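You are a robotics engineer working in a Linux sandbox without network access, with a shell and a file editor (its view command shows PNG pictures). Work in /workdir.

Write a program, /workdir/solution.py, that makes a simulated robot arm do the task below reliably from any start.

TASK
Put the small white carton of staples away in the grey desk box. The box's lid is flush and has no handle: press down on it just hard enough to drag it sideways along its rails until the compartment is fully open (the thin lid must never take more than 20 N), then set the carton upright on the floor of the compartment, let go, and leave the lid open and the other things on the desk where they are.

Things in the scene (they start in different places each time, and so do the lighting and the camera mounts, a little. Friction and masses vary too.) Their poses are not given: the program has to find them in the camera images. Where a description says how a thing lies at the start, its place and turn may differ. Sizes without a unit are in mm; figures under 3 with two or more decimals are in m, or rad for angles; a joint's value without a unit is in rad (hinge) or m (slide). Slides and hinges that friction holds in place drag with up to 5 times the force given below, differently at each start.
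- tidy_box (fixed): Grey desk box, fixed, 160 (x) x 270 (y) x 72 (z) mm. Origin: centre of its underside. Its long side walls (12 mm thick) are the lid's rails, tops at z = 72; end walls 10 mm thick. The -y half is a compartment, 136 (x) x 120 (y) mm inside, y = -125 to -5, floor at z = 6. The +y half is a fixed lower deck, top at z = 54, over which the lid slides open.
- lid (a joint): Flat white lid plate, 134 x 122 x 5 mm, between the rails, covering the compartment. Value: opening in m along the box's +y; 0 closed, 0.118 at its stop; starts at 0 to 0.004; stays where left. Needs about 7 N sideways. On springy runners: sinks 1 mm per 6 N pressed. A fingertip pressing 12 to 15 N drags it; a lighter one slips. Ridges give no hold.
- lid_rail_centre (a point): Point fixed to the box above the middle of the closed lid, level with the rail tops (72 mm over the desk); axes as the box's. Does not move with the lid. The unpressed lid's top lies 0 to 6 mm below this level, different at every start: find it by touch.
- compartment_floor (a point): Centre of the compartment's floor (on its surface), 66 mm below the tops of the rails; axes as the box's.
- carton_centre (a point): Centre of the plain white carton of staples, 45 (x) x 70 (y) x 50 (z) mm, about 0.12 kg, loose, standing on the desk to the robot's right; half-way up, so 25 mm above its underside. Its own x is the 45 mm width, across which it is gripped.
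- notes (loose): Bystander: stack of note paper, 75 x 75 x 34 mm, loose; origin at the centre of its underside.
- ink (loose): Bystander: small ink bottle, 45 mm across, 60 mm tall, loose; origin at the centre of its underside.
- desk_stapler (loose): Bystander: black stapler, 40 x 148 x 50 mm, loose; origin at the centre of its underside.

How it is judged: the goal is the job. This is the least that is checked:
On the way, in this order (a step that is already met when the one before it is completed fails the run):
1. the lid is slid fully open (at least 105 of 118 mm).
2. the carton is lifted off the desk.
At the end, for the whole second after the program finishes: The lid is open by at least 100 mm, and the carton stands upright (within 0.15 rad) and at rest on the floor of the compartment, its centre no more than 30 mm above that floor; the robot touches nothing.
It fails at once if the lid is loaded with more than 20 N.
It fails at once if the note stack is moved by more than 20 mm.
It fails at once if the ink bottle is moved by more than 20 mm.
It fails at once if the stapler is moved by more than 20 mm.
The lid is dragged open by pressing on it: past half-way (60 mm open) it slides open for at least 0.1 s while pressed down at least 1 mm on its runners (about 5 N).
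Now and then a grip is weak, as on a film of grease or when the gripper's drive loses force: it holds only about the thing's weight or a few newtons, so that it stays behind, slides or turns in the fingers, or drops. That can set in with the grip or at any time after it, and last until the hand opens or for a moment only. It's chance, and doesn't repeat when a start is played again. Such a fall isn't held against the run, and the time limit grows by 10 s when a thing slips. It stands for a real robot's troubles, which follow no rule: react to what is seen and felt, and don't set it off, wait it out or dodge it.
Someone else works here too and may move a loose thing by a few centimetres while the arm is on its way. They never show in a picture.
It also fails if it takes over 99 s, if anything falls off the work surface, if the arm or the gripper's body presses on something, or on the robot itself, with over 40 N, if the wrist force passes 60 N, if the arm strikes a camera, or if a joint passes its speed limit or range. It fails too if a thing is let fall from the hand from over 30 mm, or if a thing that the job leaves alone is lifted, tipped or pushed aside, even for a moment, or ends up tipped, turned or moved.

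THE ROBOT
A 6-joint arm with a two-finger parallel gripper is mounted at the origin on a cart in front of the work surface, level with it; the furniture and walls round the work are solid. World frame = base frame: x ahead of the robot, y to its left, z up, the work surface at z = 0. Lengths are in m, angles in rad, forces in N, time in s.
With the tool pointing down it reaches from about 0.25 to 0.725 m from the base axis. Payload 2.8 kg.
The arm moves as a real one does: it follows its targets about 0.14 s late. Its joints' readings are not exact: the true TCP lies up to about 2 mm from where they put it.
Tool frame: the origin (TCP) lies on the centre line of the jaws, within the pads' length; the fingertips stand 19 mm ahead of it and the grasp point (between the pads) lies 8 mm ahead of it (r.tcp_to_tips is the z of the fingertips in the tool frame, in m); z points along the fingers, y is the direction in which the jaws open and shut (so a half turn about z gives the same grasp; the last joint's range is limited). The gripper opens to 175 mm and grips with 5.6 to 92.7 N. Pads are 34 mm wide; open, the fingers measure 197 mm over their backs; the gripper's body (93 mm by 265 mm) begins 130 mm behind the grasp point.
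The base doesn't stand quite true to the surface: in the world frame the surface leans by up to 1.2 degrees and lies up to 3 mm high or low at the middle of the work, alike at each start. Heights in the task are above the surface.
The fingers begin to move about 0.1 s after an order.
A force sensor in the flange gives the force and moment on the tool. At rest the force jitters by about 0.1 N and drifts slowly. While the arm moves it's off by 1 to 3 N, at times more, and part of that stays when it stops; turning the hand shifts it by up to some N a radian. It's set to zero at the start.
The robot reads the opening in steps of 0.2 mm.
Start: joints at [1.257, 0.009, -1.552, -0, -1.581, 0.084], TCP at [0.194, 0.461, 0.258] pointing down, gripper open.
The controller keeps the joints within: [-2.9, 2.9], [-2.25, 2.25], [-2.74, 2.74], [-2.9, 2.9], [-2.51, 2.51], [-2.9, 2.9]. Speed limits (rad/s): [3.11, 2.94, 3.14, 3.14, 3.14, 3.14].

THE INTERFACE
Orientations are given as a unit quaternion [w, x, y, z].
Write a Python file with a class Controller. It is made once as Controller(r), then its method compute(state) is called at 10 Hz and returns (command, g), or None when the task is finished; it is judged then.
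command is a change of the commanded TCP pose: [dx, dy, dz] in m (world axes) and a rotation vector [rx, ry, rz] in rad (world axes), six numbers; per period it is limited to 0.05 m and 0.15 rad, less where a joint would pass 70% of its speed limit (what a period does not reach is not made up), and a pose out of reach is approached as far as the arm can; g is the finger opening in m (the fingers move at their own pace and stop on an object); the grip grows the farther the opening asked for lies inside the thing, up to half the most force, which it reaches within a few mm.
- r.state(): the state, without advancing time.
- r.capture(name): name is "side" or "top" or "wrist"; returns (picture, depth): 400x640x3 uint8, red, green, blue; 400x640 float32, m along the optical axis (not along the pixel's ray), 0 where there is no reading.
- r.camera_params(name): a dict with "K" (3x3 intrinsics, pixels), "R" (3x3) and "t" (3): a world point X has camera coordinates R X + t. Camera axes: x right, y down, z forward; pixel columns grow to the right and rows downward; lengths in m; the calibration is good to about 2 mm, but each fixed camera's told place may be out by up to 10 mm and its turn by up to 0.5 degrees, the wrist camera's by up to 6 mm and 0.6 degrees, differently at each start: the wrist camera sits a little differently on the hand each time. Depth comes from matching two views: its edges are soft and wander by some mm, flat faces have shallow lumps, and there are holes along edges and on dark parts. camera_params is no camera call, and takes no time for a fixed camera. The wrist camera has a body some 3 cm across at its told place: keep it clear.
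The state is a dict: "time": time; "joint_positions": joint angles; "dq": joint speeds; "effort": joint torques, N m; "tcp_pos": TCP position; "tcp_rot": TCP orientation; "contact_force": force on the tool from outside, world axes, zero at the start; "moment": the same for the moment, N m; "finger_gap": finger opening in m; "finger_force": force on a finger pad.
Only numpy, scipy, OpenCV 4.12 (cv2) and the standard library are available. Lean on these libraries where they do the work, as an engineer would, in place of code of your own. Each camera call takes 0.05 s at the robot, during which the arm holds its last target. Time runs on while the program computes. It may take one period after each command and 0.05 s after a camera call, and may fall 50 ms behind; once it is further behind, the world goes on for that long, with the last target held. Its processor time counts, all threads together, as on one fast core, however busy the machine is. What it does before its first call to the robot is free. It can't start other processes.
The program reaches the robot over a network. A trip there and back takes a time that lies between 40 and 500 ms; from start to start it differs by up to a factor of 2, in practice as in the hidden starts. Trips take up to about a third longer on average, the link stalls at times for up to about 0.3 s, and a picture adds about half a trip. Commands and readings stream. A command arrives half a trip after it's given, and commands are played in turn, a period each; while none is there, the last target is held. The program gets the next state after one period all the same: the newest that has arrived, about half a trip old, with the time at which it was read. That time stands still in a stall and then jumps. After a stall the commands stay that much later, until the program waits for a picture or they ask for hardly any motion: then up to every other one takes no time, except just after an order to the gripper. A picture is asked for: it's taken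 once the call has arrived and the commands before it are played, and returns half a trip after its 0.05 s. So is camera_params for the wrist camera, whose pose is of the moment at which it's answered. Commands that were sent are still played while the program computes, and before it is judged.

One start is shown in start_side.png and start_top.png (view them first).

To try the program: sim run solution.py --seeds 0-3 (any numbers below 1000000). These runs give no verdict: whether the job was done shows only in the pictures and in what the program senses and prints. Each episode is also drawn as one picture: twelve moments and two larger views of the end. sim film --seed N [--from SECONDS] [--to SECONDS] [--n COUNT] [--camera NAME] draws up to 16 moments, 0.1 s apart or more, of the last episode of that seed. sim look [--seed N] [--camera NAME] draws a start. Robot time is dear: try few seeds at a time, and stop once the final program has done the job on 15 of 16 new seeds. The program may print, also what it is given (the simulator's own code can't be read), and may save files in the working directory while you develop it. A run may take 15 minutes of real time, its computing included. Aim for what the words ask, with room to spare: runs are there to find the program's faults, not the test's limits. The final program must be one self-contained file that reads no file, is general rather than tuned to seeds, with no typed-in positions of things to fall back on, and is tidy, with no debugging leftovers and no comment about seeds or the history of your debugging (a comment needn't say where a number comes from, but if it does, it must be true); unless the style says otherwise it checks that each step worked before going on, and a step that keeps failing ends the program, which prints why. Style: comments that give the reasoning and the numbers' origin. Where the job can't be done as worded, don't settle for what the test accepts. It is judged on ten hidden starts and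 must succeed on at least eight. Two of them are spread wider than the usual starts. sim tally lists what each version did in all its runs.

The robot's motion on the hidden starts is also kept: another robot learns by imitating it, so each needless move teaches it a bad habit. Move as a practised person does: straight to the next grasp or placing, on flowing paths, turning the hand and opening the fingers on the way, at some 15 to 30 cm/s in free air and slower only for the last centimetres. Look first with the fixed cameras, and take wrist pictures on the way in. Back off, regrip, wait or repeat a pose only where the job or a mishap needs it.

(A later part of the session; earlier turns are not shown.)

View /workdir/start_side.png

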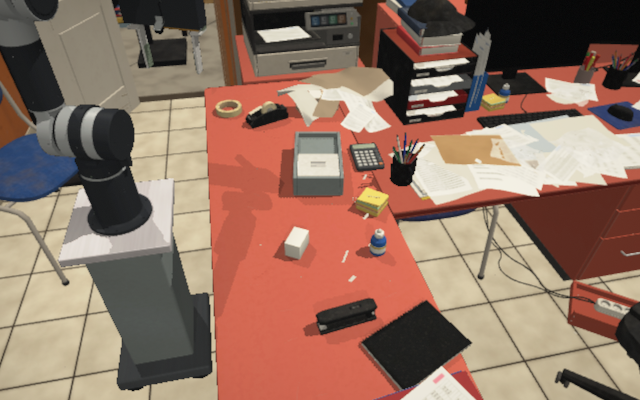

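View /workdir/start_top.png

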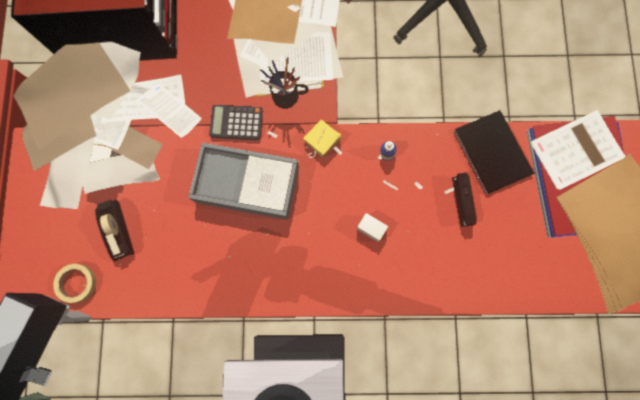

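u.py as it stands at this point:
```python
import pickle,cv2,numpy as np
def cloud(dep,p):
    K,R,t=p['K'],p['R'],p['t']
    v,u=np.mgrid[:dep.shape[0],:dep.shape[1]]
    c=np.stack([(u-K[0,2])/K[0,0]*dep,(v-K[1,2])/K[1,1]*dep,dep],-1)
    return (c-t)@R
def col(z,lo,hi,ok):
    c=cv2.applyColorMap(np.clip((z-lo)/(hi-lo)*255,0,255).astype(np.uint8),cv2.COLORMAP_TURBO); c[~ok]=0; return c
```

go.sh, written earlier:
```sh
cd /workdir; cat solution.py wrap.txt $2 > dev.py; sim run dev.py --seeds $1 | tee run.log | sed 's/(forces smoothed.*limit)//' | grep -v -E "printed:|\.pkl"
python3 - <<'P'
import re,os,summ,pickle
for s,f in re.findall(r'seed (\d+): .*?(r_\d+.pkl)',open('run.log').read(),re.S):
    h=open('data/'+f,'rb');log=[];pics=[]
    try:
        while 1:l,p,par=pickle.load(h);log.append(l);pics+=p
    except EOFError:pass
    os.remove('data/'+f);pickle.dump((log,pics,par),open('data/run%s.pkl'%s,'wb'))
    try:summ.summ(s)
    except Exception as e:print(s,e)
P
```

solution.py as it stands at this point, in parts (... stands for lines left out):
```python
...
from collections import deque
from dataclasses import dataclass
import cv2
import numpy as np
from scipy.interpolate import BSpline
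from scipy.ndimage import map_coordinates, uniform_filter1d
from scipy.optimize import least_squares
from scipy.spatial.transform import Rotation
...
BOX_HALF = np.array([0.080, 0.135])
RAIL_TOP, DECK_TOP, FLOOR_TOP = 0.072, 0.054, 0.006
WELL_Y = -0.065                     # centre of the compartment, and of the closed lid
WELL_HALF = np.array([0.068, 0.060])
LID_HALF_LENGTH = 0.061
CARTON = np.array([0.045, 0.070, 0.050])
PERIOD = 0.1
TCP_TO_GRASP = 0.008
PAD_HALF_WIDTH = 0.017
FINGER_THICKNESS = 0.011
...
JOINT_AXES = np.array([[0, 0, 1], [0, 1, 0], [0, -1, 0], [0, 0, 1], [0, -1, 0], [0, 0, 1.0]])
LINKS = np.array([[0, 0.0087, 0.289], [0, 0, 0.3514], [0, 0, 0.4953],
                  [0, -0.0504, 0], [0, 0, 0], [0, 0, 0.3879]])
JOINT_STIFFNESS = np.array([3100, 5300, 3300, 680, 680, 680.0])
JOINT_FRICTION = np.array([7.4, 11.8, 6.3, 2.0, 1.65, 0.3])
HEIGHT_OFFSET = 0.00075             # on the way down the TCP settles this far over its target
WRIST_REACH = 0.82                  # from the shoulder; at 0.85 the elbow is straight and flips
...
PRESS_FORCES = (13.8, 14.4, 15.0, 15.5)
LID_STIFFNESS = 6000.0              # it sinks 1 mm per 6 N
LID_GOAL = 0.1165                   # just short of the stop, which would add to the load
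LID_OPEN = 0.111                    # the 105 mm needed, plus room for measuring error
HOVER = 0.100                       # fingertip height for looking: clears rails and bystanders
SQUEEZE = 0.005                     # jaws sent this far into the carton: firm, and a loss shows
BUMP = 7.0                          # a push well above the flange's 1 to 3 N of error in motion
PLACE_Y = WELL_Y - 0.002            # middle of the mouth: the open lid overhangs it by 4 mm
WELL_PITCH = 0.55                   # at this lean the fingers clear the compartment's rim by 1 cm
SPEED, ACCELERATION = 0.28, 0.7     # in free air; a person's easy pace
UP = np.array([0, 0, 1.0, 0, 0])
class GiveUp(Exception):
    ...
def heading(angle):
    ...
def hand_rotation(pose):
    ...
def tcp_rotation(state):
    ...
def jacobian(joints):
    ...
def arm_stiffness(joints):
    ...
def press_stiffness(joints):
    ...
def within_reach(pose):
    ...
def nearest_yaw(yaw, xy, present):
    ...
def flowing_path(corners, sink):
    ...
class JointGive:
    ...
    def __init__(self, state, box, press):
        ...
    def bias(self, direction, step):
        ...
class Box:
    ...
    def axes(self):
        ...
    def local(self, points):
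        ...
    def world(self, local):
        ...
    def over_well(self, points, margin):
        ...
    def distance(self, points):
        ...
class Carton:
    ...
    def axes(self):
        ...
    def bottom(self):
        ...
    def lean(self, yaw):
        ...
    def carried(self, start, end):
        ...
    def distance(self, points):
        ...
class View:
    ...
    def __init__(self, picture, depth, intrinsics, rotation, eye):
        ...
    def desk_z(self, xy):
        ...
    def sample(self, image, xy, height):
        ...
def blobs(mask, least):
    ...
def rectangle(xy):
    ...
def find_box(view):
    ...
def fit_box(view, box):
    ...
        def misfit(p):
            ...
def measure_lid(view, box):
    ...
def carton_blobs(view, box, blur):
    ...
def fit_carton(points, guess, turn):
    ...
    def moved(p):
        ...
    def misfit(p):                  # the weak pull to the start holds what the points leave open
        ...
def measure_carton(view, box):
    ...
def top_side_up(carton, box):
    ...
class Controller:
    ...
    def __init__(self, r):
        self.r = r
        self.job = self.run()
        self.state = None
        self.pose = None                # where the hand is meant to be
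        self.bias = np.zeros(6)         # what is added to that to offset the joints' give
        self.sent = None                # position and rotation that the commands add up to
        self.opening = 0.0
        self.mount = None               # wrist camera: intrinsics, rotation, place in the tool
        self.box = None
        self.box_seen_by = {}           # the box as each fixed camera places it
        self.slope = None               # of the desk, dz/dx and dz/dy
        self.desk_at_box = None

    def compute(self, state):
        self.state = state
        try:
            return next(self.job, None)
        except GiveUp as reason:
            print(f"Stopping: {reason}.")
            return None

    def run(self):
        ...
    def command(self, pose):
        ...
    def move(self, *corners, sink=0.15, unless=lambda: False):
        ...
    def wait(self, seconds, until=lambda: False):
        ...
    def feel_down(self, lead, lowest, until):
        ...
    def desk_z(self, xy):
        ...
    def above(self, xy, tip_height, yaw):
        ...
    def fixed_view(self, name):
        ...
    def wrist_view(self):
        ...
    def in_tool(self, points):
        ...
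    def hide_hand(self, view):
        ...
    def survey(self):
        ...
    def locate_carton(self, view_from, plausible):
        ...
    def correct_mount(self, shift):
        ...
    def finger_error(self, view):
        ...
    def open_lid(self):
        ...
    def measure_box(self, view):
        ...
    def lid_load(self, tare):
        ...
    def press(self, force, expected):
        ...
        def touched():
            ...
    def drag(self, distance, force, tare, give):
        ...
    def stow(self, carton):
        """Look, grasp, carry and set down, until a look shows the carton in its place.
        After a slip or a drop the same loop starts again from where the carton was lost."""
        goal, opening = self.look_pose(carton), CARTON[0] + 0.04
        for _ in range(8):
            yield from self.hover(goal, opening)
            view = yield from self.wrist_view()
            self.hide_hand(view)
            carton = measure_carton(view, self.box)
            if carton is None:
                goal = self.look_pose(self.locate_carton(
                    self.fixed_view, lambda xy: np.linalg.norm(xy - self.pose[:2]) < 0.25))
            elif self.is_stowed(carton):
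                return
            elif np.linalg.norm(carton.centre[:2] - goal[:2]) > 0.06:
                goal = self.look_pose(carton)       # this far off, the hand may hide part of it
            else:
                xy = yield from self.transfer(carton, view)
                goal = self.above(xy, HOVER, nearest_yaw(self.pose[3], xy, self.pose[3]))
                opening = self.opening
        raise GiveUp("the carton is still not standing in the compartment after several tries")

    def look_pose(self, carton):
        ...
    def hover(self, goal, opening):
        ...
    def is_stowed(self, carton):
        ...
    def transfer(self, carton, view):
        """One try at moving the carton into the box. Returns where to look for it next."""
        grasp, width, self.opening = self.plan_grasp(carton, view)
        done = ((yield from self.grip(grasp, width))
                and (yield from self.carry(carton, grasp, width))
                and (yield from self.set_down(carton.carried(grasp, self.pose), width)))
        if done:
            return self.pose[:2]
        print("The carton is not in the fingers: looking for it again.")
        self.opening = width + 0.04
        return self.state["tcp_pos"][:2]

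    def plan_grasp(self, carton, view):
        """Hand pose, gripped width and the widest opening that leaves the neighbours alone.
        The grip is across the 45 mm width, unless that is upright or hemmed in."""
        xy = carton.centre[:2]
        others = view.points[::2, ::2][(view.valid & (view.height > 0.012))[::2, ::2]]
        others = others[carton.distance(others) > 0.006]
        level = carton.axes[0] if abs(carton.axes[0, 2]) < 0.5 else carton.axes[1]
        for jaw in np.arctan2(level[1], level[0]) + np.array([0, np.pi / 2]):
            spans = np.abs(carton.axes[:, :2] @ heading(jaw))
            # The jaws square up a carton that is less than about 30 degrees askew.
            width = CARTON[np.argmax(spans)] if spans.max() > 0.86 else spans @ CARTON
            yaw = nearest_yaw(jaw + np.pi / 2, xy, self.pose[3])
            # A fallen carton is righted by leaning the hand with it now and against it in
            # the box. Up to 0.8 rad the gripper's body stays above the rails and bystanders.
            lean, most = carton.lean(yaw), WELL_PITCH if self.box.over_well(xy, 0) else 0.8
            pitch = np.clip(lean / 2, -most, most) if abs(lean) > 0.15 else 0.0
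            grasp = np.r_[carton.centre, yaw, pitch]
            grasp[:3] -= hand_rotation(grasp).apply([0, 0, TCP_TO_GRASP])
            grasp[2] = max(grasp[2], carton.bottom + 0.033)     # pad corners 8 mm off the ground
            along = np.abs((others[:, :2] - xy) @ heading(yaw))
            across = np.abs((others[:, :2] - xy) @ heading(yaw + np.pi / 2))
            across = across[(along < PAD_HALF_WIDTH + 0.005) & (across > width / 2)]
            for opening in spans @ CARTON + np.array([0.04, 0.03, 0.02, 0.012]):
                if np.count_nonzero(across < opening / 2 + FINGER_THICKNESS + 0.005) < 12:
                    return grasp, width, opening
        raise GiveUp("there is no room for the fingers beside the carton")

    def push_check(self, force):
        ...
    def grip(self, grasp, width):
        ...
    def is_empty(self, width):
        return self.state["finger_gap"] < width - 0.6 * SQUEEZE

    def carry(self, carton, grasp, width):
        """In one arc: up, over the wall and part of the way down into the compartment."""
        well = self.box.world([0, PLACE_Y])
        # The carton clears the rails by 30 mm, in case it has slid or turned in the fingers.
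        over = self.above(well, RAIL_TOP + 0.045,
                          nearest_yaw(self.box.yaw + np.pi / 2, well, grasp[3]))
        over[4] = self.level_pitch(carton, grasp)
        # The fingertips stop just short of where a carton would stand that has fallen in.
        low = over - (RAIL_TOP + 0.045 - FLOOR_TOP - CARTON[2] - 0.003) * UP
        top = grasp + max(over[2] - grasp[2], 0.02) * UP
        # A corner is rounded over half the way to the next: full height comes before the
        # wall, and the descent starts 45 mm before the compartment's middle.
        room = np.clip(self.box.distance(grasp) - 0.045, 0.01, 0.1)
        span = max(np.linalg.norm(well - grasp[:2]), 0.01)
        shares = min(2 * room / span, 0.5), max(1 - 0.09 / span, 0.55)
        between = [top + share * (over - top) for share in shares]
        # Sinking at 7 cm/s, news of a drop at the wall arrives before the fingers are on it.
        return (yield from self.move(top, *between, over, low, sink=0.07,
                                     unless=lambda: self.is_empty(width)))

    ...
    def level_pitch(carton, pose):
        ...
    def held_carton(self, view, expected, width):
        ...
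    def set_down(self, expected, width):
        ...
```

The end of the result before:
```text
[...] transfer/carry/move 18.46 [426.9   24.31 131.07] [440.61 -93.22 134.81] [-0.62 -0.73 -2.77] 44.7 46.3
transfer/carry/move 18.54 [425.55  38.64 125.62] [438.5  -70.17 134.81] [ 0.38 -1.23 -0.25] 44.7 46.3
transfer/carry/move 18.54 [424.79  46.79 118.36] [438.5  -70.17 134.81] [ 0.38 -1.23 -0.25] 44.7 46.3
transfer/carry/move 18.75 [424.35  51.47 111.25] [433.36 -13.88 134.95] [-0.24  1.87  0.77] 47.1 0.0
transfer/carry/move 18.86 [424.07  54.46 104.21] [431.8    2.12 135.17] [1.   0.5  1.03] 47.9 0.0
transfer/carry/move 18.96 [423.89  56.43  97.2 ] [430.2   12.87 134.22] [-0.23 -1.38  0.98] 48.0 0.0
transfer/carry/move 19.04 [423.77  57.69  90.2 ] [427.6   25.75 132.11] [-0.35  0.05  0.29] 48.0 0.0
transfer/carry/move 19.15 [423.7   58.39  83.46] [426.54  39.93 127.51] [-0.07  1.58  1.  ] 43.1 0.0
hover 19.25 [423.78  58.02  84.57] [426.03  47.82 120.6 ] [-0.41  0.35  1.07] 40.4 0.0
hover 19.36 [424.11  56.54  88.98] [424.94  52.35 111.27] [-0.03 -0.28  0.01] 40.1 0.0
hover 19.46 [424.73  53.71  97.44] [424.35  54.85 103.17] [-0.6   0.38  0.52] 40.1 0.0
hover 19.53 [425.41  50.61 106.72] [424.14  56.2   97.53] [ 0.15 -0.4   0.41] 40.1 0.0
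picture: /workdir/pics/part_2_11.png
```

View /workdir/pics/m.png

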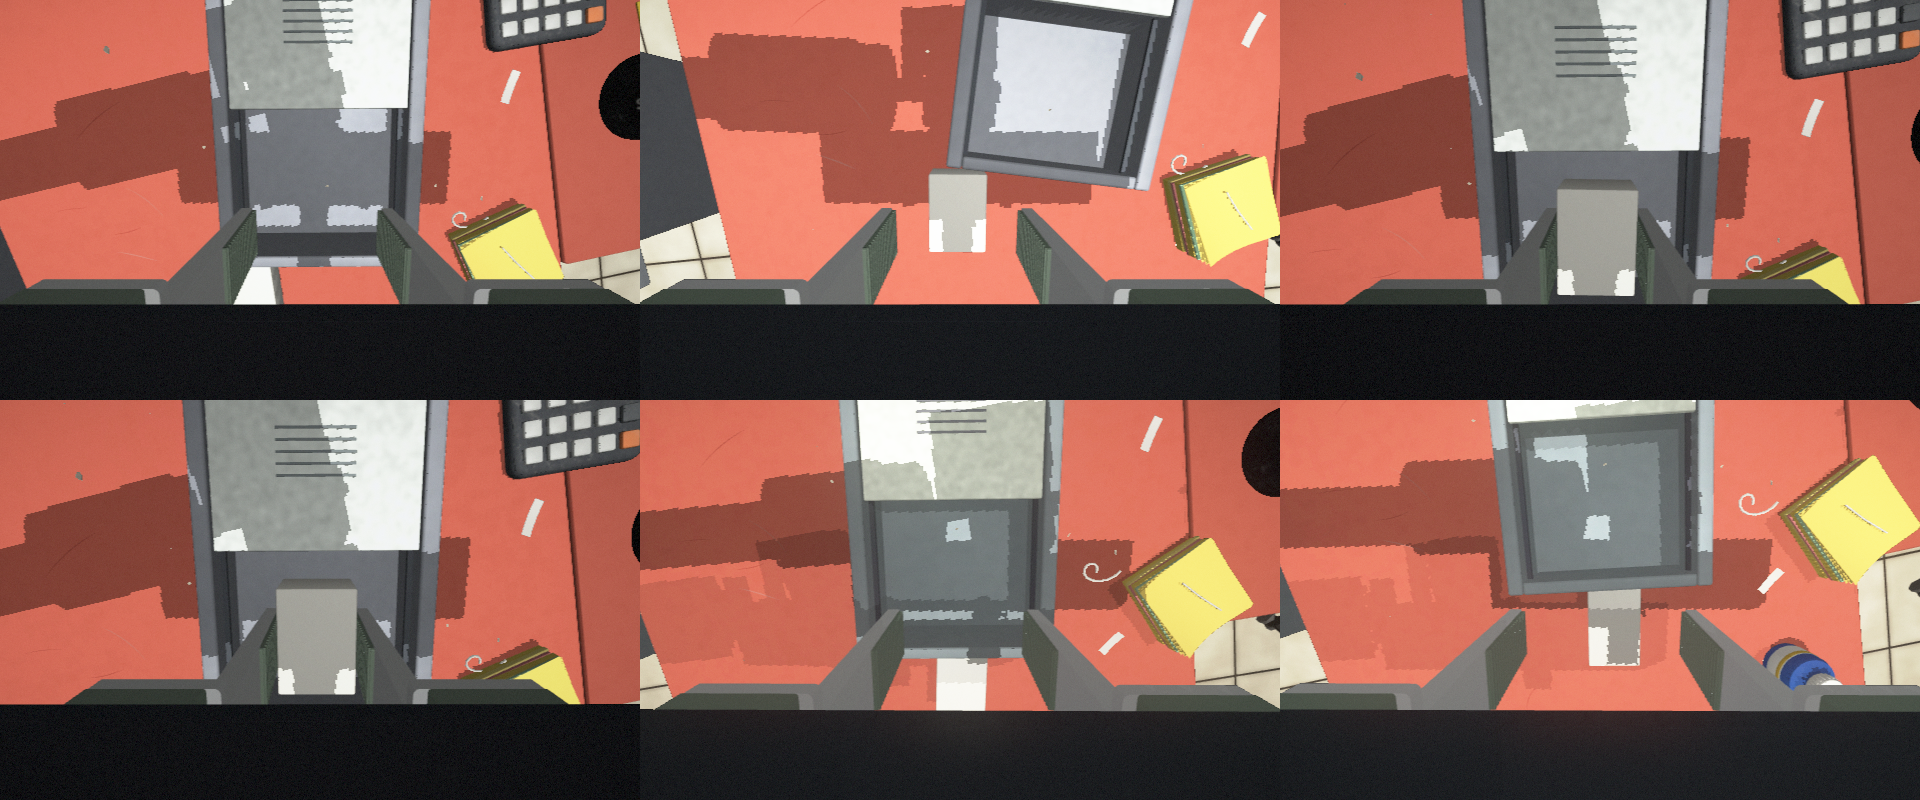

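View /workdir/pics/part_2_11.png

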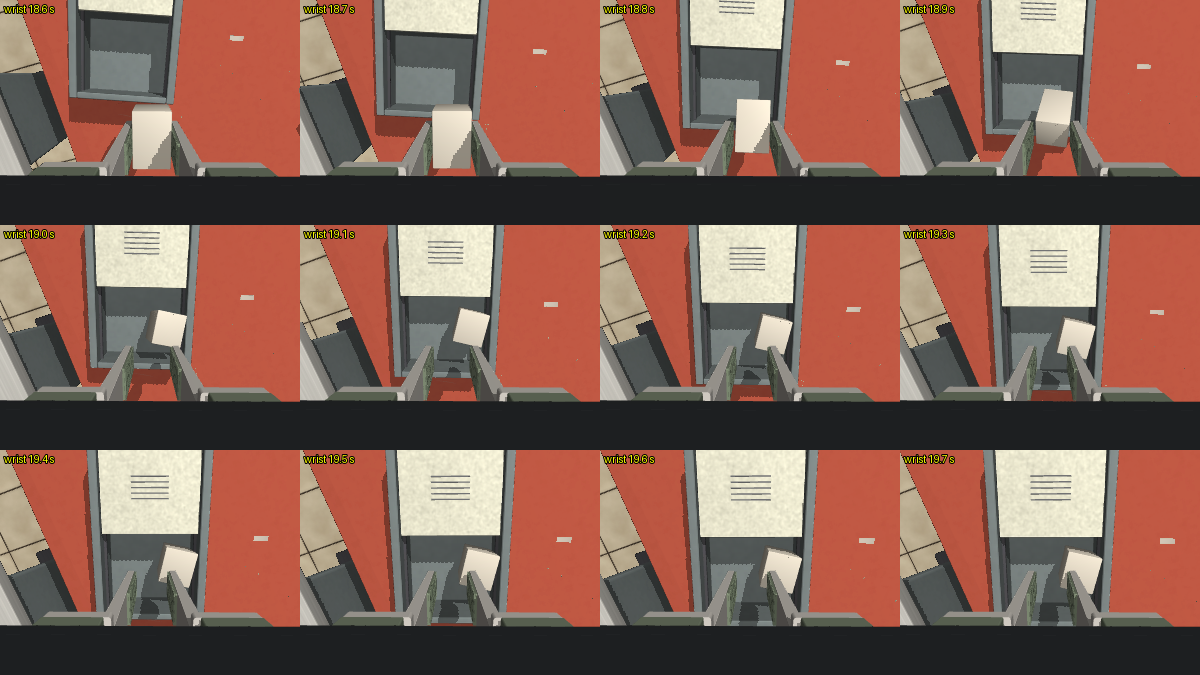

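```bash
cd /workdir; python3 - <<'E'
s=open('solution.py').read()
def rep(a,b):
    global s
    assert s.count(a)==1,a
    s=s.replace(a,b)
rep('''        self.state = state
        try:''','''        self.state = state
        if self.last_felt is None or state["finger_force"] > 0.05:
            self.last_felt = state
        try:''')
rep("        self.pose = None  ","        self.last_felt = None           # the latest state in which the pads touched something\n        self.pose = None  ")
rep('''        return self.state["finger_gap"] < width - 0.6 * SQUEEZE
''','''        """The jaws have closed past the carton, or felt nothing for two readings."""
        return (self.state["finger_gap"] < width - 0.6 * SQUEEZE
                or (self.state["finger_force"] <= 0.05
                    and self.state["time"] > self.last_felt["time"] + 0.15))
''')
i=s.index("        done = ((yield");j=s.index("    def plan_grasp")
s=s[:i]+'''        if not (yield from self.grip(grasp, width)):
            print("No firm grip on the carton: looking at it again.")
            self.opening = opening
            return grasp[:2]
        if ((yield from self.carry(carton, grasp, width))
                and (yield from self.set_down(carton.carried(grasp, self.pose), width))):
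            return self.pose[:2]
        print("The carton has slipped out of the fingers: looking for it again.")
        self.opening = opening
        return self.last_felt["tcp_pos"][:2]

'''+s[j:]
rep("        grasp, width, self.opening = self.plan_grasp(carton, view)\n","        grasp, width, opening = self.plan_grasp(carton, view)\n        self.opening = opening\n")
rep('''            elif np.linalg.norm(carton.centre[:2] - goal[:2]) > 0.06:
                goal = self.look_pose(carton)       # this far off, the hand may hide part of it
''','''            elif np.linalg.norm(self.in_tool(carton.centre)[:2] - [0.02, 0]) > 0.065:
                # The clear view is ahead of the fingers; elsewhere the hand hides part of it.
                goal = self.look_pose(carton)
''')
rep('''            lean, most = carton.lean(yaw), WELL_PITCH if self.box.over_well(xy, 0) else 0.8
''','''            lean, most = carton.lean(yaw), WELL_PITCH if in_well else 0.8
''')
rep('''            # The jaws square up''','''            if in_well and spans[2] > 0.86:     # held by top and bottom it cannot be righted
                continue
            # The jaws square up''')
rep("        others = view.points[::2","        in_well = self.box.over_well(xy, 0.04)      # and too central to gain room by moving it\n        others = view.points[::2")
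rep("WELL_PITCH if in_well else 0.8","WELL_PITCH if self.box.over_well(xy, 0) else 0.8")
rep("in_well = self.box.over_well(xy, 0.04)      # and too central to gain room by moving it","centred = self.box.over_well(xy, 0.05)      # already in the middle of the compartment")
rep("if in_well and spans[2] > 0.86:     # held by top and bottom it cannot be righted","if centred and spans[2] > 0.86:     # by top and bottom it can be moved, not righted")
rep("[0.04, 0.03, 0.02, 0.012]):","[0.04, 0.03, 0.02, 0.01]):")
rep("""                if np.count_nonzero(across < opening / 2 + FINGER_THICKNESS + 0.005) < 12:""","""                margin = 0.005 if opening > width + 0.015 else 0.002
                if np.count_nonzero(across < opening / 2 + FINGER_THICKNESS + margin) < 12:""")
open('solution.py','w').write(s)
E
bash go.sh 11-11 d4.txt; bash go.sh 12-12 d3.txt
```

```text
seed 11: ran (23.92 s, 0.07 s of it while the program computed)
  peaks : {'wrist_N': 18.72, 'joint_speed': 0.26}
    mount [-0.3  5.   0. ]
    mount [0.  0.  1.3]
    Dragged at 13.8 N: the lid is 116 mm open.
    t 15.1 carton in box frame [ 152.4 -411.1] bottom -1.8 tilt 0.014
    INJECT 18.3583
    The carton has slipped out of the fingers: looking for it again.
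    t 20.3 carton in box frame [ 38.4 -55.2] bottom 4.6 tilt 1.565
    t 22.5 carton in box frame [ 39.7 -55. ] bottom 5.2 tilt 1.576
    Stopping: there is no room for the fingers beside the carton.
seed 11 drawn, picture: /workdir/pics/film_31_11.png
1 run
S11 box [445.  122.3] -19 press 1.9s Nmax 14.2 Fzmax 14.3 Nmin 13.7 Nmed 13.7 T 12.7 lat 4.1 |F| 19.0 travel 113.5 end 22.1
seed 12: ran (30.26 s, 0.07 s of it while the program computed)
  peaks : {'wrist_N': 19.02, 'joint_speed': 0.23}
    mount [ 1.4 -1.5  0. ]
    mount [ 0.   0.  -3.2]
    Dragged at 13.8 N: the lid is 116 mm open.
    t 15.6 carton in box frame [ -18.1 -345.9] bottom -0.3 tilt 0.008
    INJECT 18.4167
    The carton has slipped out of the fingers: looking for it again.
    t 20.5 carton in box frame [ -62.7 -173.7] bottom -0.2 tilt 1.572
    held (array([ 0.5, -0.3, 10.9]), 0.0)
    t 28.9 carton in box frame [  0.2 -67. ] bottom 5.8 tilt 1.568
    Stopping: there is no room for the fingers beside the carton.
seed 12 drawn, picture: /workdir/pics/film_32_12.png
1 run
S12 box [605.9  63.2] -13 press 2.3s Nmax 14.5 Fzmax 14.3 Nmin 13.5 Nmed 13.6 T 12.7 lat 3.2 |F| 19.0 travel 113.5 end 28.5
```

```bash
cd /workdir; python3 - <<'E'
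s=open('solution.py').read()
a='''        # The carton clears the rails by 30 mm, in case it has slid or turned in the fingers.
        over = self.above(well, RAIL_TOP + 0.045,
                          nearest_yaw(self.box.yaw + np.pi / 2, well, grasp[3]))
'''
assert a in s
s=s.replace(a,'''        # The jaws open across the box, where there is most room. A fallen carton held by
        # its top and bottom goes in crosswise, to save that room for the grip that rights it.
        crosswise = abs(hand_rotation(grasp).apply([0, 1, 0]) @ carton.axes[2]) > 0.86
        yaw = self.box.yaw + (0.0 if crosswise else np.pi / 2)
        # The carton clears the rails by 30 mm, in case it has slid or turned in the fingers.
        over = self.above(well, RAIL_TOP + 0.045, nearest_yaw(yaw, well, grasp[3]))
''')
open('solution.py','w').write(s)
E
bash go.sh 12-12 d3.txt; sim film --seed 12 --from 29 --to 41 --n 12 --camera wrist
```

```text
seed 12: ran (31.09 s, 0.07 s of it while the program computed)
  peaks : {'wrist_N': 19.02, 'joint_speed': 0.38}
    mount [ 1.4 -1.5  0. ]
    mount [ 0.   0.  -3.2]
    Dragged at 13.8 N: the lid is 116 mm open.
    t 15.6 carton in box frame [ -18.4 -345.7] bottom -0.5 tilt 0.011
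    INJECT 18.4167
    The carton has slipped out of the fingers: looking for it again.
    t 20.5 carton in box frame [ -66.2 -181.2] bottom -0.2 tilt 1.568
    held (array([ 1. ,  0.3, 10.8]), 0.0)
    t 29.7 carton in box frame [ -1.  -66.3] bottom 6.1 tilt 1.577
    Stopping: there is no room for the fingers beside the carton.
seed 12 drawn, picture: /workdir/pics/film_33_12.png
1 run
S12 box [605.9  63.2] -13 press 2.3s Nmax 14.5 Fzmax 14.3 Nmin 13.5 Nmed 13.6 T 12.7 lat 3.2 |F| 19.1 travel 113.5 end 29.1
picture: /workdir/pics/part_3_12.png
```

```bash
cd /workdir; python3 - <<'E'
import pickle,numpy as np,cv2,solution as S
from u import col
np.set_printoptions(precision=1,suppress=True,linewidth=250)
class R: tcp_to_tips=.019
log,pics,par=pickle.load(open('data/run12.pkl','rb'));n,o,st,m,b=pics[-1];b=S.Box(*b)
c=S.Controller(R);c.state=st;T=S.tcp_rotation(st).as_matrix();v=S.View(*o,m[0],m[1]@T.T,st['tcp_pos']+T@m[2]);c.hide_hand(v);C=S.measure_carton(v,b);print(C.axes[:,:2]@b.axes.T)
k=v.valid&(v.height>.012);P=v.points[k];h=v.height[k];L=b.local(P);k=(C.distance(P)>.006)&(abs(L[:,1]+.066)<.022)&(abs(L[:,0])<.07)
for sg in(-1,1):
  for z in np.arange(.012,.075,.008):
    q=k&(h>z)&(h<z+.008)&(L[:,0]*sg>0)
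    if q.any():print(sg,round(z*1e3),q.sum(),np.percentile(abs(L[q,0]),[0,10,50])*1e3)
cv2.imwrite('pics/m.png',np.hstack([o[0][...,::-1],col(v.height,0,.1,v.valid)]))
E
```

View /workdir/pics/m.png

```text
[[-0. -0.]
 [-1.  0.]
 [ 0.  1.]]
-1 12 185 [45.5 48.9 66.5]
-1 20 187 [42.3 45.1 66.5]
-1 28 162 [42.5 65.8 66.8]
-1 36 103 [64.2 64.9 66. ]
-1 44 220 [63.2 63.7 64.4]
-1 52 307 [64.9 65.7 67. ]
-1 60 184 [66.3 66.5 67.4]
-1 68 23 [66.6 66.7 67.1]
1 12 32 [61.  61.2 63. ]
1 20 13 [62.3 62.4 64. ]
1 28 4 [63.5 63.5 64.3]
1 36 30 [63.7 64.5 65.4]
1 44 64 [63.9 64.7 65.7]
1 52 149 [64.9 65.7 67.4]
1 60 83 [68.2 68.3 69.1]
1 68 24 [69.8 69.8 69.8]
```

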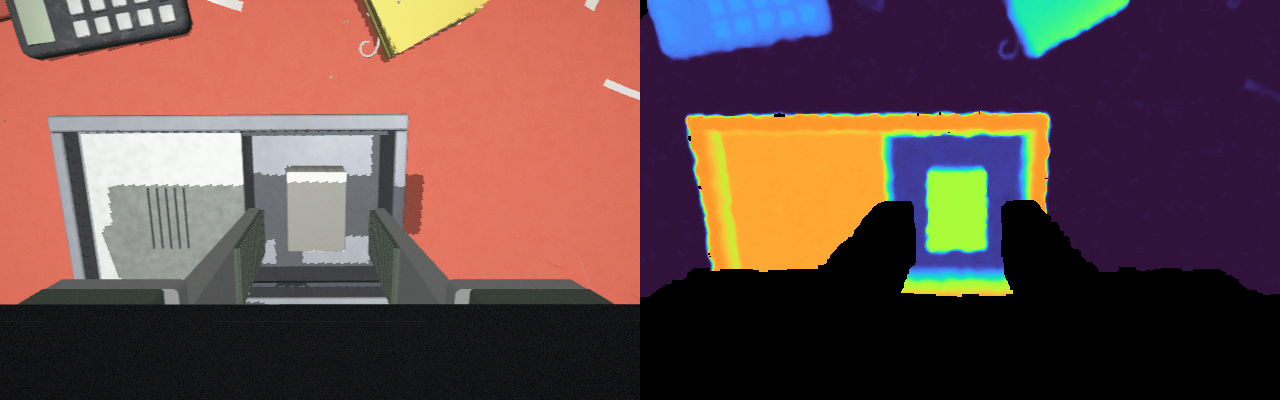

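```bash
cd /workdir; python3 - <<'E'
s=open('solution.py').read()
i=s.index("        others = view.points[::2");j=s.index("        level = carton.axes[0]")
s=s[:i]+'''        points, raised = view.points[::2, ::2], (view.valid & (view.height > 0.012))[::2, ::2]
        own = raised.astype(np.uint8)
        own[raised] = carton.distance(points[raised]) < 0.006
        others = points[raised & (cv2.dilate(own, np.ones((5, 5))) == 0)]   # nor its soft fringe
'''+s[j:]
open('solution.py','w').write(s)
E
bash go.sh 12-12 d3.txt; sim film --seed 12 --from 29 --to 42 --n 12 --camera wrist
```

```text
seed 12: ran (42.79 s, 0.07 s of it while the program computed)
  peaks : {'wrist_N': 19.02, 'joint_speed': 0.38}
    mount [ 1.4 -1.5  0. ]
    mount [ 0.   0.  -3.2]
    Dragged at 13.8 N: the lid is 116 mm open.
    t 15.6 carton in box frame [ -18.1 -345.9] bottom -0.3 tilt 0.008
    INJECT 18.4167
    The carton has slipped out of the fingers: looking for it again.
    t 20.5 carton in box frame [ -62.7 -173.7] bottom -0.2 tilt 1.572
    held (array([ 0.1,  0.3, 10.9]), 0.0)
    t 29.6 carton in box frame [ -0.1 -66.3] bottom 6.1 tilt 1.577
    grasp (array([ 0.59219681,  0.00267781,  0.03547675,  1.34831322, -0.55      ]), np.float64(0.07), np.float64(0.09008226135104284))
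    held (array([ 2.2, -0.2, 11.7]), -0.476)
    t 41.4 carton in box frame [  0.9 -85.9] bottom 5.9 tilt 0.008
    Done: the lid is open and the carton stands in the compartment.
seed 12 drawn, picture: /workdir/pics/film_34_12.png
1 run
S12 box [605.9  63.2] -13 press 2.3s Nmax 14.5 Fzmax 14.3 Nmin 13.5 Nmed 13.6 T 12.7 lat 3.2 |F| 19.0 travel 113.5 end 41.0
picture: /workdir/pics/part_4_12.png
```

View /workdir/pics/part_4_12.png

```bash
cd /workdir; sed -n '/^# -* acting/,$p' solution.py; awk 'length>100{print FNR": "length}' solution.py
```

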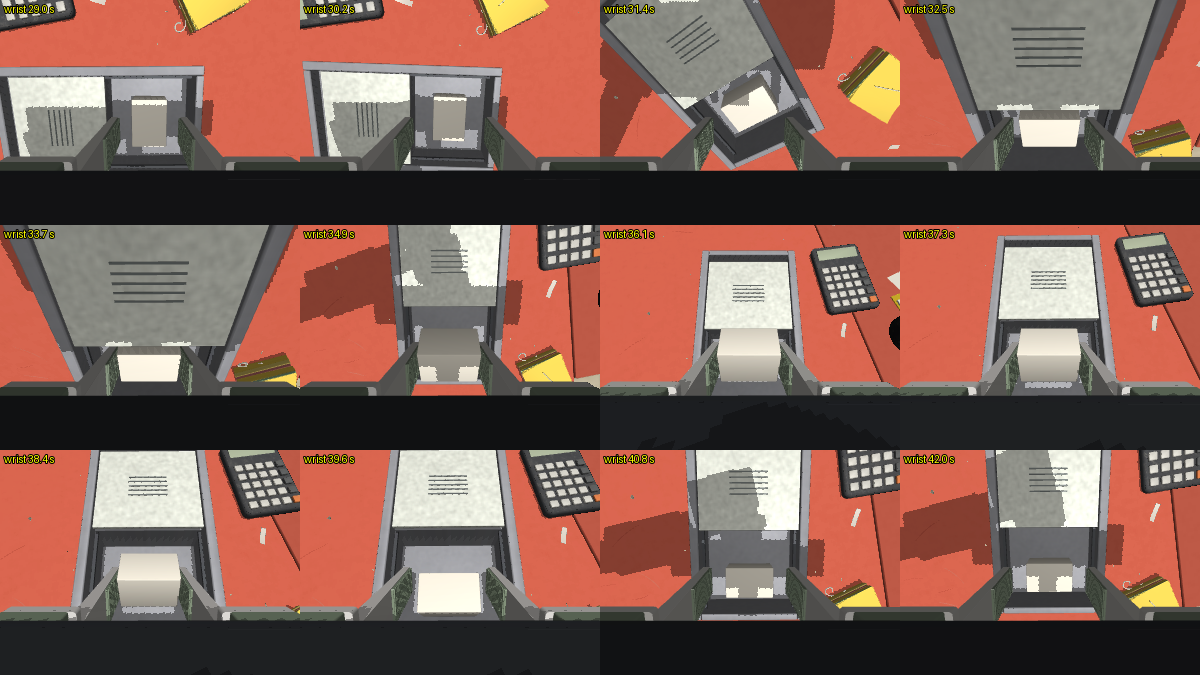

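```text
# ---------------------------------------------------------------------------- acting

class Controller:
    """The job is one generator that yields a command each period."""

    def __init__(self, r):
        self.r = r
        self.job = self.run()
        self.state = None
        self.last_felt = None           # the latest state in which the pads touched something
        self.pose = None                # where the hand is meant to be
        self.bias = np.zeros(6)         # what is added to that to offset the joints' give
        self.sent = None                # position and rotation that the commands add up to
        self.opening = 0.0
        self.mount = None               # wrist camera: intrinsics, rotation, place in the tool
        self.box = None
        self.box_seen_by = {}           # the box as each fixed camera places it
        self.slope = None               # of the desk, dz/dx and dz/dy
        self.desk_at_box = None

    def compute(self, state):
        self.state = state
        if self.last_felt is None or state["finger_force"] > 0.05:
            self.last_felt = state
        try:
            return next(self.job, None)
        except GiveUp as reason:
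            print(f"Stopping: {reason}.")
            return None

    def run(self):
        rotation = tcp_rotation(self.state)
        self.sent = self.state["tcp_pos"], rotation
        self.pose = np.r_[self.state["tcp_pos"], rotation.as_euler("xyz")[2], 0.0]
        carton = self.survey()
        yield from self.open_lid()
        yield from self.stow(carton)
        print("Done: the lid is open and the carton stands in the compartment.")

    # -- motion

    def command(self, pose):
        self.pose = pose
        position = pose[:3] + self.bias[:3]
        rotation = Rotation.from_rotvec(self.bias[3:]) * hand_rotation(pose)
        change = np.r_[position - self.sent[0], (rotation * self.sent[1].inv()).as_rotvec()]
        self.sent = position, rotation
        return change, self.opening

    def move(self, *corners, sink=0.15, unless=lambda: False):
        """Flow past the corners to the last one. Brakes and returns False if `unless` fires."""
        if not all(within_reach(corner) for corner in corners):
            raise GiveUp("the next pose is out of the arm's reach")
        for pose in flowing_path([self.pose, *corners], sink):
            if unless():
                step = (pose - self.pose) / 2
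                while np.linalg.norm(step[:3]) > 0.005 and step[2] > -0.002:    # never downwards
                    yield self.command(self.pose + step)
                    step /= 2
                return False
            self.bias *= 0.7        # what a drag left of it fades as the fingers lift
            yield self.command(pose)
        return True

    def wait(self, seconds, until=lambda: False):
        """Hold the pose; True as soon as `until` fires, False if the time runs out."""
        for _ in range(round(seconds / PERIOD)):
            if until():
                return True
            yield self.command(self.pose)
        return False

    def feel_down(self, lead, lowest, until):
        """Creep down with the target at most `lead` below the last reading, which caps the
        force at lead x stiffness. False if the TCP reaches `lowest` before `until` fires."""
        for _ in range(100):
            z = self.state["tcp_pos"][2]
            if until():
                return True
            if z < lowest:
                break
            room = self.pose[2] + HEIGHT_OFFSET - (z - lead)
            yield self.command(self.pose - np.clip(room, 0, lead / 4) * UP)
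        return False

    def desk_z(self, xy):
        return self.desk_at_box + (xy - self.box.xy) @ self.slope

    def above(self, xy, tip_height, yaw):
        """The upright hand pose with the fingertips `tip_height` over the desk."""
        return np.r_[xy, self.desk_z(xy) + tip_height + self.r.tcp_to_tips, yaw, 0.0]

    # -- looking

    def fixed_view(self, name):
        camera = self.r.camera_params(name)
        return View(*self.r.capture(name), camera["K"], camera["R"], -camera["R"].T @ camera["t"])

    def wrist_view(self):
        yield from self.wait(0.1)       # with the path's soft end, covers the arm's 0.14 s lag
        images = self.r.capture("wrist")
        self.state = self.r.state()
        intrinsics, rotation, place = self.mount
        tool = tcp_rotation(self.state).as_matrix()
        return View(*images, intrinsics, rotation @ tool.T, self.state["tcp_pos"] + tool @ place)

    def in_tool(self, points):
        return (points - self.state["tcp_pos"]) @ tcp_rotation(self.state).as_matrix()

    def hide_hand(self, view):
        """Keep the grey fingers and their carriers from being taken for things on the desk."""
        hand = view.points[..., 2] > self.state["tcp_pos"][2] - 0.04
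        x, y, z = self.in_tool(view.points[hand]).T
        fingers = ((np.abs(x) < PAD_HALF_WIDTH + 0.012)
                   & (np.abs(y) > self.state["finger_gap"] / 2 - 0.004)
                   & (np.abs(y) < self.state["finger_gap"] / 2 + 2 * FINGER_THICKNESS))
        # Pixels without depth come out at the camera itself, over 0.2 m behind the TCP.
        hand[hand] = (fingers & (z < self.r.tcp_to_tips + 0.004) | (z < -0.06)) & (z > -0.2)
        # Soft depth leaves a fringe round the hand, a few pixels wide, that hangs in mid-air.
        view.valid &= cv2.dilate(np.uint8(hand), np.ones((17, 17))) == 0
        view.pale &= view.valid

    def survey(self):
        """Find box, desk and carton with the fixed cameras, averaging their mounting errors."""
        camera = self.r.camera_params("wrist")
        self.mount = (camera["K"], camera["R"] @ tcp_rotation(self.state).as_matrix(),
                      self.in_tool(-camera["R"].T @ camera["t"]))
        views = {name: self.fixed_view(name) for name in ("top", "side")}
        box = find_box(views["top"]) or find_box(views["side"])
        if box is None:
            raise GiveUp("neither fixed camera shows the box")
        self.box_seen_by = {name: fit_box(view, box) or box for name, view in views.items()}
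        boxes = self.box_seen_by.values()
        self.box = Box(np.mean([b.xy for b in boxes], axis=0), np.mean([b.yaw for b in boxes]))
        self.slope = np.mean([view.plane[:2] for view in views.values()], axis=0)
        self.desk_at_box = np.mean([view.desk_z(self.box.xy) for view in views.values()])
        # The carton stands to the robot's right, at any rate farther right than the box.
        return self.locate_carton(views.get, lambda xy: xy[1] < max(self.box.xy[1], 0.0))

    def locate_carton(self, view_from, plausible):
        """The carton's rough pose, from the first fixed camera that shows it in a plausible
        place: scraps of the clutter round the desk's edge can look much like it."""
        for name, box in self.box_seen_by.items():
            for _, carton in carton_blobs(view_from(name), box, blur=0.008):
                carton.centre[:2] += self.box.xy - box.xy       # this camera's error at the box
                if plausible(carton.centre[:2]):
                    return carton
        raise GiveUp("neither fixed camera shows the carton")

    def correct_mount(self, shift):
        """Move the wrist camera's assumed place, and what it has measured, by a world vector."""
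        intrinsics, rotation, place = self.mount
        self.mount = intrinsics, rotation, place + tcp_rotation(self.state).inv().apply(shift)
        self.box = Box(self.box.xy + shift[:2], self.box.yaw)
        self.desk_at_box += shift[2]

    def finger_error(self, view):
        """How far, sideways, the wrist camera misplaces the shut fingers (a world vector)."""
        points = self.in_tool(view.points[view.valid & (view.height > RAIL_TOP + 0.02)])
        points = points[np.all(np.abs(points - [PAD_HALF_WIDTH, 0, -0.01]) < 0.022, axis=1)]
        if len(points) < 100:
            return np.zeros(3)
        front = np.median(points[:, 0])
        across = np.percentile(points[np.abs(points[:, 0] - front) < 0.002, 1], [5, 95]).mean()
        return tcp_rotation(self.state).apply([front - PAD_HALF_WIDTH, across, 0.0])

    # -- the lid

    def open_lid(self):
        # The camera leads, so that it sees the lid's front edge throughout. The fingertips
        # land 25 mm behind the lid's middle, which leaves room in front should they slip;
        # the look is from 12 mm farther back, where the hand leaves the end wall in view.
        yaw = np.arctan2(*self.box.axes[1, ::-1])
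        press_y = WELL_Y - 0.025
        yield from self.move(self.above(self.box.world([0, press_y - 0.012]), RAIL_TOP + 0.05, yaw))
        lid, lid_height = self.measure_box((yield from self.wrist_view()))

        touching, doubt = False, 0.007      # the camera's height may be 6 mm out until touched
        for force in PRESS_FORCES:
            if not touching:
                landing = self.above(self.box.world([0, press_y + lid]), lid_height, yaw)
                hop = [self.pose + 0.04 * UP] if self.pose[2] < landing[2] + 0.02 else []
                yield from self.move(*hop, landing + 0.03 * UP, landing + doubt * UP)
                tare = yield from self.press(force, landing[2])
                give, doubt = JointGive(self.state, self.box, force), 0.003
            touching = yield from self.drag(LID_GOAL - lid, force, tare, give)
            view = yield from self.wrist_view()
            lid = measure_lid(view, fit_box(view, self.box) or self.box)
            print(f"Dragged at {force} N: the lid is {lid * 1000:.0f} mm open.")
            if lid >= LID_OPEN:
                return
            # After a short slip the fingers carry on from where they are.
            touching &= self.box.local(self.pose)[1] - lid < WELL_Y + 0.025
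        yield from self.move(self.pose + 0.04 * UP)
        raise GiveUp("the lid does not slide open under any press that is safe for it")

    def measure_box(self, view):
        """Refine box and desk from above the shut lid. Returns the lid's opening and height."""
        box = fit_box(view, self.box)
        if box is None:
            raise GiveUp("the wrist camera does not show the box where the others did")
        edge = measure_lid(view, box)
        # The lid starts 0 to 4 mm open. Any excess is an error in the box's place, whose
        # near end the hand may hide.
        lid = np.clip(edge, 0, 0.004)
        on_lid = view.valid & (view.height > DECK_TOP) & (view.height < RAIL_TOP + 0.005)
        lid_height = np.median(view.height[on_lid][box.over_well(view.points[on_lid], 0.02)])
        # All three cameras are told their turn about equally well, so angles are averaged.
        self.slope = (2 * self.slope + view.plane[:2]) / 3
        self.box = Box(box.world([0, edge - lid]), (2 * self.box.yaw + box.yaw) / 3)
        self.desk_at_box += view.desk_z(self.pose[:2]) - self.desk_z(self.pose[:2])
        self.correct_mount(-self.finger_error(view))
        return lid, lid_height

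    def lid_load(self, tare):
        """The press on the lid. The two shut pads share it, and their sensor is free of the
        flange's 1 to 3 N of error; the flange only counts where it says more than that."""
        return max(2 * self.state["finger_force"], self.state["contact_force"][2] - tare[2] - 3.0)

    def press(self, force, expected):
        """Feel for the lid near the TCP height `expected`, and load it with `force`.
        Returns the flange's reading from just before the touch."""
        readings = deque([self.state["contact_force"]], maxlen=5)

        def touched():
            if self.lid_load(np.mean(readings, axis=0)) > 1.0:
                return True
            readings.append(self.state["contact_force"])
            return False

        stiffness = press_stiffness(self.state["joint_positions"])
        if not (yield from self.feel_down(0.85 * force / stiffness, expected - 0.012, touched)):
            yield from self.move(self.pose + 0.04 * UP)
            raise GiveUp("the fingertips do not find the lid at the height it was seen")
        tare = np.mean(readings, axis=0)
        surface = self.state["tcp_pos"][2] + self.lid_load(tare) / LID_STIFFNESS
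        self.correct_mount(np.array([0, 0, surface - expected]))
        target = surface - HEIGHT_OFFSET - force / stiffness
        yield self.command(self.pose + (target - self.pose[2]) * UP)
        return tare

    def drag(self, distance, force, tare, give):
        """Slide along the rails at a steady press. False if the fingertips run off the lid."""
        across, along = self.box.axes
        direction = np.r_[along, along @ self.slope]
        stiffness = press_stiffness(self.state["joint_positions"])
        # 3 cm/s with 0.8 s ramps: slow enough for the late force readings to follow a slope.
        # In the first 0.3 s the joints take up the pull.
        steps = np.r_[0, 0, 0, np.convolve(np.ones(int(distance / 0.003) + 1), np.ones(8))]
        unanswered = deque([np.zeros(2)], maxlen=5)     # corrections too new to be felt yet
        answered_at = self.state["time"] + 0.6          # when the press itself shows in full
        for step in steps * distance / steps.sum():
            load = self.lid_load(tare)
            if load < 0.5:
                return False
            correction = np.zeros(2)                    # up, and across the rails
            if self.state["time"] > answered_at:        # a stalled reading is used only once
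                answered_at = self.state["time"]
                side_load = (self.state["contact_force"] - tare)[:2] @ across
                error = np.array([load - force, side_load]) / stiffness - sum(unanswered)
                correction = error * [0.4, 0.1]
            unanswered.append(correction)
            self.bias = give.bias(direction, step)
            shift = step * direction + np.r_[correction[1] * across, correction[0]]
            yield self.command(self.pose + np.r_[shift, 0, 0])
        return True

    # -- the carton

    def stow(self, carton):
        """Look, grasp, carry and set down, until a look shows the carton in its place.
        After a slip or a drop the same loop starts again from where the carton was lost."""
        goal, opening = self.look_pose(carton), CARTON[0] + 0.04
        for _ in range(8):
            yield from self.hover(goal, opening)
            view = yield from self.wrist_view()
            self.hide_hand(view)
            carton = measure_carton(view, self.box)
            if carton is None:
                goal = self.look_pose(self.locate_carton(
                    self.fixed_view, lambda xy: np.linalg.norm(xy - self.pose[:2]) < 0.25))
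            elif self.is_stowed(carton):
                return
            elif np.linalg.norm(self.in_tool(carton.centre)[:2] - [0.02, 0]) > 0.065:
                # The clear view is ahead of the fingers; elsewhere the hand hides part of it.
                goal = self.look_pose(carton)
            else:
                xy = yield from self.transfer(carton, view)
                goal = self.above(xy, HOVER, nearest_yaw(self.pose[3], xy, self.pose[3]))
                opening = self.opening
        raise GiveUp("the carton is still not standing in the compartment after several tries")

    def look_pose(self, carton):
        xy, length = carton.centre[:2], carton.axes[1]
        return self.above(xy, HOVER, nearest_yaw(np.arctan2(*length[1::-1]), xy, self.pose[3]))

    def hover(self, goal, opening):
        """Go to a looking pose, rising clear first and opening the fingers once clear."""
        corners = [goal]
        if self.pose[2] < goal[2] - 0.005 and np.linalg.norm(goal[:2] - self.pose[:2]) > 0.02:
            level = self.pose + (goal[2] - self.pose[2]) * UP
            corners = [(self.pose + level) / 2, level + 0.03 * UP, goal]
        for change, _ in self.move(*corners):
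            if self.pose[2] > goal[2] - 0.005:
                self.opening = opening
            yield change, self.opening

    def is_stowed(self, carton):
        return (self.box.over_well(carton.centre, 0.015) and carton.axes[2, 2] > np.cos(0.1)
                and carton.bottom < self.desk_z(carton.centre[:2]) + FLOOR_TOP + 0.005)

    def transfer(self, carton, view):
        """One try at moving the carton into the box. Returns where to look for it next."""
        grasp, width, opening = self.plan_grasp(carton, view)
        self.opening = opening
        if not (yield from self.grip(grasp, width)):
            print("No firm grip on the carton: looking at it again.")
            self.opening = opening
            return grasp[:2]
        if ((yield from self.carry(carton, grasp, width))
                and (yield from self.set_down(carton.carried(grasp, self.pose), width))):
            return self.pose[:2]
        print("The carton has slipped out of the fingers: looking for it again.")
        self.opening = opening
        return self.last_felt["tcp_pos"][:2]

    def plan_grasp(self, carton, view):
        """Hand pose, gripped width and the widest opening that leaves the neighbours alone.
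        The grip is across the 45 mm width, unless that is upright or hemmed in."""
        xy = carton.centre[:2]
        centred = self.box.over_well(xy, 0.05)      # already in the middle of the compartment
        points, raised = view.points[::2, ::2], (view.valid & (view.height > 0.012))[::2, ::2]
        own = raised.astype(np.uint8)
        own[raised] = carton.distance(points[raised]) < 0.006
        others = points[raised & (cv2.dilate(own, np.ones((5, 5))) == 0)]   # nor its soft fringe
        level = carton.axes[0] if abs(carton.axes[0, 2]) < 0.5 else carton.axes[1]
        for jaw in np.arctan2(level[1], level[0]) + np.array([0, np.pi / 2]):
            spans = np.abs(carton.axes[:, :2] @ heading(jaw))
            if centred and spans[2] > 0.86:     # by top and bottom it can be moved, not righted
                continue
            # The jaws square up a carton that is less than about 30 degrees askew.
            width = CARTON[np.argmax(spans)] if spans.max() > 0.86 else spans @ CARTON
            yaw = nearest_yaw(jaw + np.pi / 2, xy, self.pose[3])
            # A fallen carton is righted by leaning the hand with it now and against it in
            # the box. Up to 0.8 rad the gripper's body stays above the rails and bystanders.
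            lean, most = carton.lean(yaw), WELL_PITCH if self.box.over_well(xy, 0) else 0.8
            pitch = np.clip(lean / 2, -most, most) if abs(lean) > 0.15 else 0.0
            grasp = np.r_[carton.centre, yaw, pitch]
            grasp[:3] -= hand_rotation(grasp).apply([0, 0, TCP_TO_GRASP])
            grasp[2] = max(grasp[2], carton.bottom + 0.033)     # pad corners 8 mm off the ground
            along = np.abs((others[:, :2] - xy) @ heading(yaw))
            across = np.abs((others[:, :2] - xy) @ heading(yaw + np.pi / 2))
            across = across[(along < PAD_HALF_WIDTH + 0.005) & (across > width / 2)]
            for opening in spans @ CARTON + np.array([0.04, 0.03, 0.02, 0.01]):
                margin = 0.005 if opening > width + 0.015 else 0.002
                if np.count_nonzero(across < opening / 2 + FINGER_THICKNESS + margin) < 12:
                    return grasp, width, opening
        raise GiveUp("there is no room for the fingers beside the carton")

    def push_check(self, force):
        """A test for whether the upward push on the tool has grown by `force` since now."""
        tare = self.state["contact_force"][2]
        return lambda: self.state["contact_force"][2] - tare > force

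    def grip(self, grasp, width):
        """Line up while still above the carton, go down and close. True if the grip is firm."""
        lined_up = grasp + max(self.pose[2] - grasp[2] - 0.015, 0.045) * UP
        if not (yield from self.move(lined_up, grasp + 0.04 * UP, grasp,
                                     unless=self.push_check(BUMP))):
            return False
        for _ in range(2):
            self.opening = width - SQUEEZE
            yield from self.wait(2.0, lambda: self.state["finger_gap"] < width + 0.007)
            # A sound grip reads 46 N within 0.1 s of touching.
            deadline = self.state["time"] + 0.25
            yield from self.wait(1.0, lambda: self.state["finger_force"] > 20
                                 or self.state["time"] > deadline)
            if self.state["finger_force"] > 20 or self.is_empty(width):
                return not self.is_empty(width)
            print("The grip feels weak: gripping afresh.")
            self.opening = width + 0.012
            yield from self.wait(2.0, lambda: self.state["finger_gap"] > width + 0.009)
        return False

    def is_empty(self, width):
        """The jaws have closed past the carton, or felt nothing for two readings."""
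        return (self.state["finger_gap"] < width - 0.6 * SQUEEZE
                or (self.state["finger_force"] <= 0.05
                    and self.state["time"] > self.last_felt["time"] + 0.15))

    def carry(self, carton, grasp, width):
        """In one arc: up, over the wall and part of the way down into the compartment."""
        well = self.box.world([0, PLACE_Y])
        # The jaws open across the box, where there is most room. A fallen carton held by
        # its top and bottom goes in crosswise, to save that room for the grip that rights it.
        crosswise = abs(hand_rotation(grasp).apply([0, 1, 0]) @ carton.axes[2]) > 0.86
        yaw = self.box.yaw + (0.0 if crosswise else np.pi / 2)
        # The carton clears the rails by 30 mm, in case it has slid or turned in the fingers.
        over = self.above(well, RAIL_TOP + 0.045, nearest_yaw(yaw, well, grasp[3]))
        over[4] = self.level_pitch(carton, grasp)
        # The fingertips stop just short of where a carton would stand that has fallen in.
        low = over - (RAIL_TOP + 0.045 - FLOOR_TOP - CARTON[2] - 0.003) * UP
        top = grasp + max(over[2] - grasp[2], 0.02) * UP
        # A corner is rounded over half the way to the next: full height comes before the
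        # wall, and the descent starts 45 mm before the compartment's middle.
        room = np.clip(self.box.distance(grasp) - 0.045, 0.01, 0.1)
        span = max(np.linalg.norm(well - grasp[:2]), 0.01)
        shares = min(2 * room / span, 0.5), max(1 - 0.09 / span, 0.55)
        between = [top + share * (over - top) for share in shares]
        # Sinking at 7 cm/s, news of a drop at the wall arrives before the fingers are on it.
        return (yield from self.move(top, *between, over, low, sink=0.07,
                                     unless=lambda: self.is_empty(width)))

    @staticmethod
    def level_pitch(carton, pose):
        """The pitch that levels a carton held at `pose`, as far as the compartment allows."""
        lean = carton.lean(pose[3])
        return np.clip(pose[4] - (lean if abs(lean) > 0.05 else 0.0), -WELL_PITCH, WELL_PITCH)

    def held_carton(self, view, expected, width):
        """How the carton really sits in the fingers, or None if it is not there."""
        points = view.points[view.pale & (view.height > FLOOR_TOP + 0.01)]
        points = points[np.all(np.abs(self.in_tool(points)) < [0.07, width / 2 - 0.003, 0.06], 1)]
        points = points[self.box.over_well(points, 0.012)
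                        | (points[:, 2] > self.desk_z(self.pose[:2]) + RAIL_TOP + 0.006)]
        if len(points) < 500:
            return None
        jaw = expected.rotation.inv().apply(hand_rotation(self.pose).apply([0, 1, 0]))
        best, least = None, np.inf
        for angle in (0.0, 0.5, -0.5, 1.0, -1.0):       # it can only turn about the jaw axis
            carton, misfit = fit_carton(points, expected, angle * jaw)
            if misfit < least:
                best, least = carton, misfit
            if least < 0.001:
                break
        return best

    def set_down(self, expected, width):
        """Check the carton's seat in the fingers, lower it until the floor is felt, let go."""
        view = yield from self.wrist_view()
        carton = None if self.is_empty(width) else self.held_carton(view, expected, width)
        if carton is None:
            return False
        here = np.r_[self.state["tcp_pos"], self.pose[3:]]
        place = np.r_[here[:4], self.level_pitch(carton, here)]
        carton, well = carton.carried(here, place), self.box.world([0, PLACE_Y])
        place[:3] += [*(well - carton.centre[:2]), self.desk_z(well) + FLOOR_TOP - carton.bottom]

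        bumped, landed = self.push_check(BUMP), self.push_check(3.0)    # 2.5 times its weight
        yield from self.move(place, sink=0.08, unless=lambda: bumped() or self.is_empty(width))
        # A weak grip slides instead of reporting the floor, so the search ends 4 mm on.
        yield from self.feel_down(0.0012, place[2] - 0.004,
                                  lambda: landed() or self.is_empty(width))
        self.opening = width + 0.024
        yield from self.wait(2.0, lambda: self.state["finger_gap"] > width + 0.004)
        return True
```

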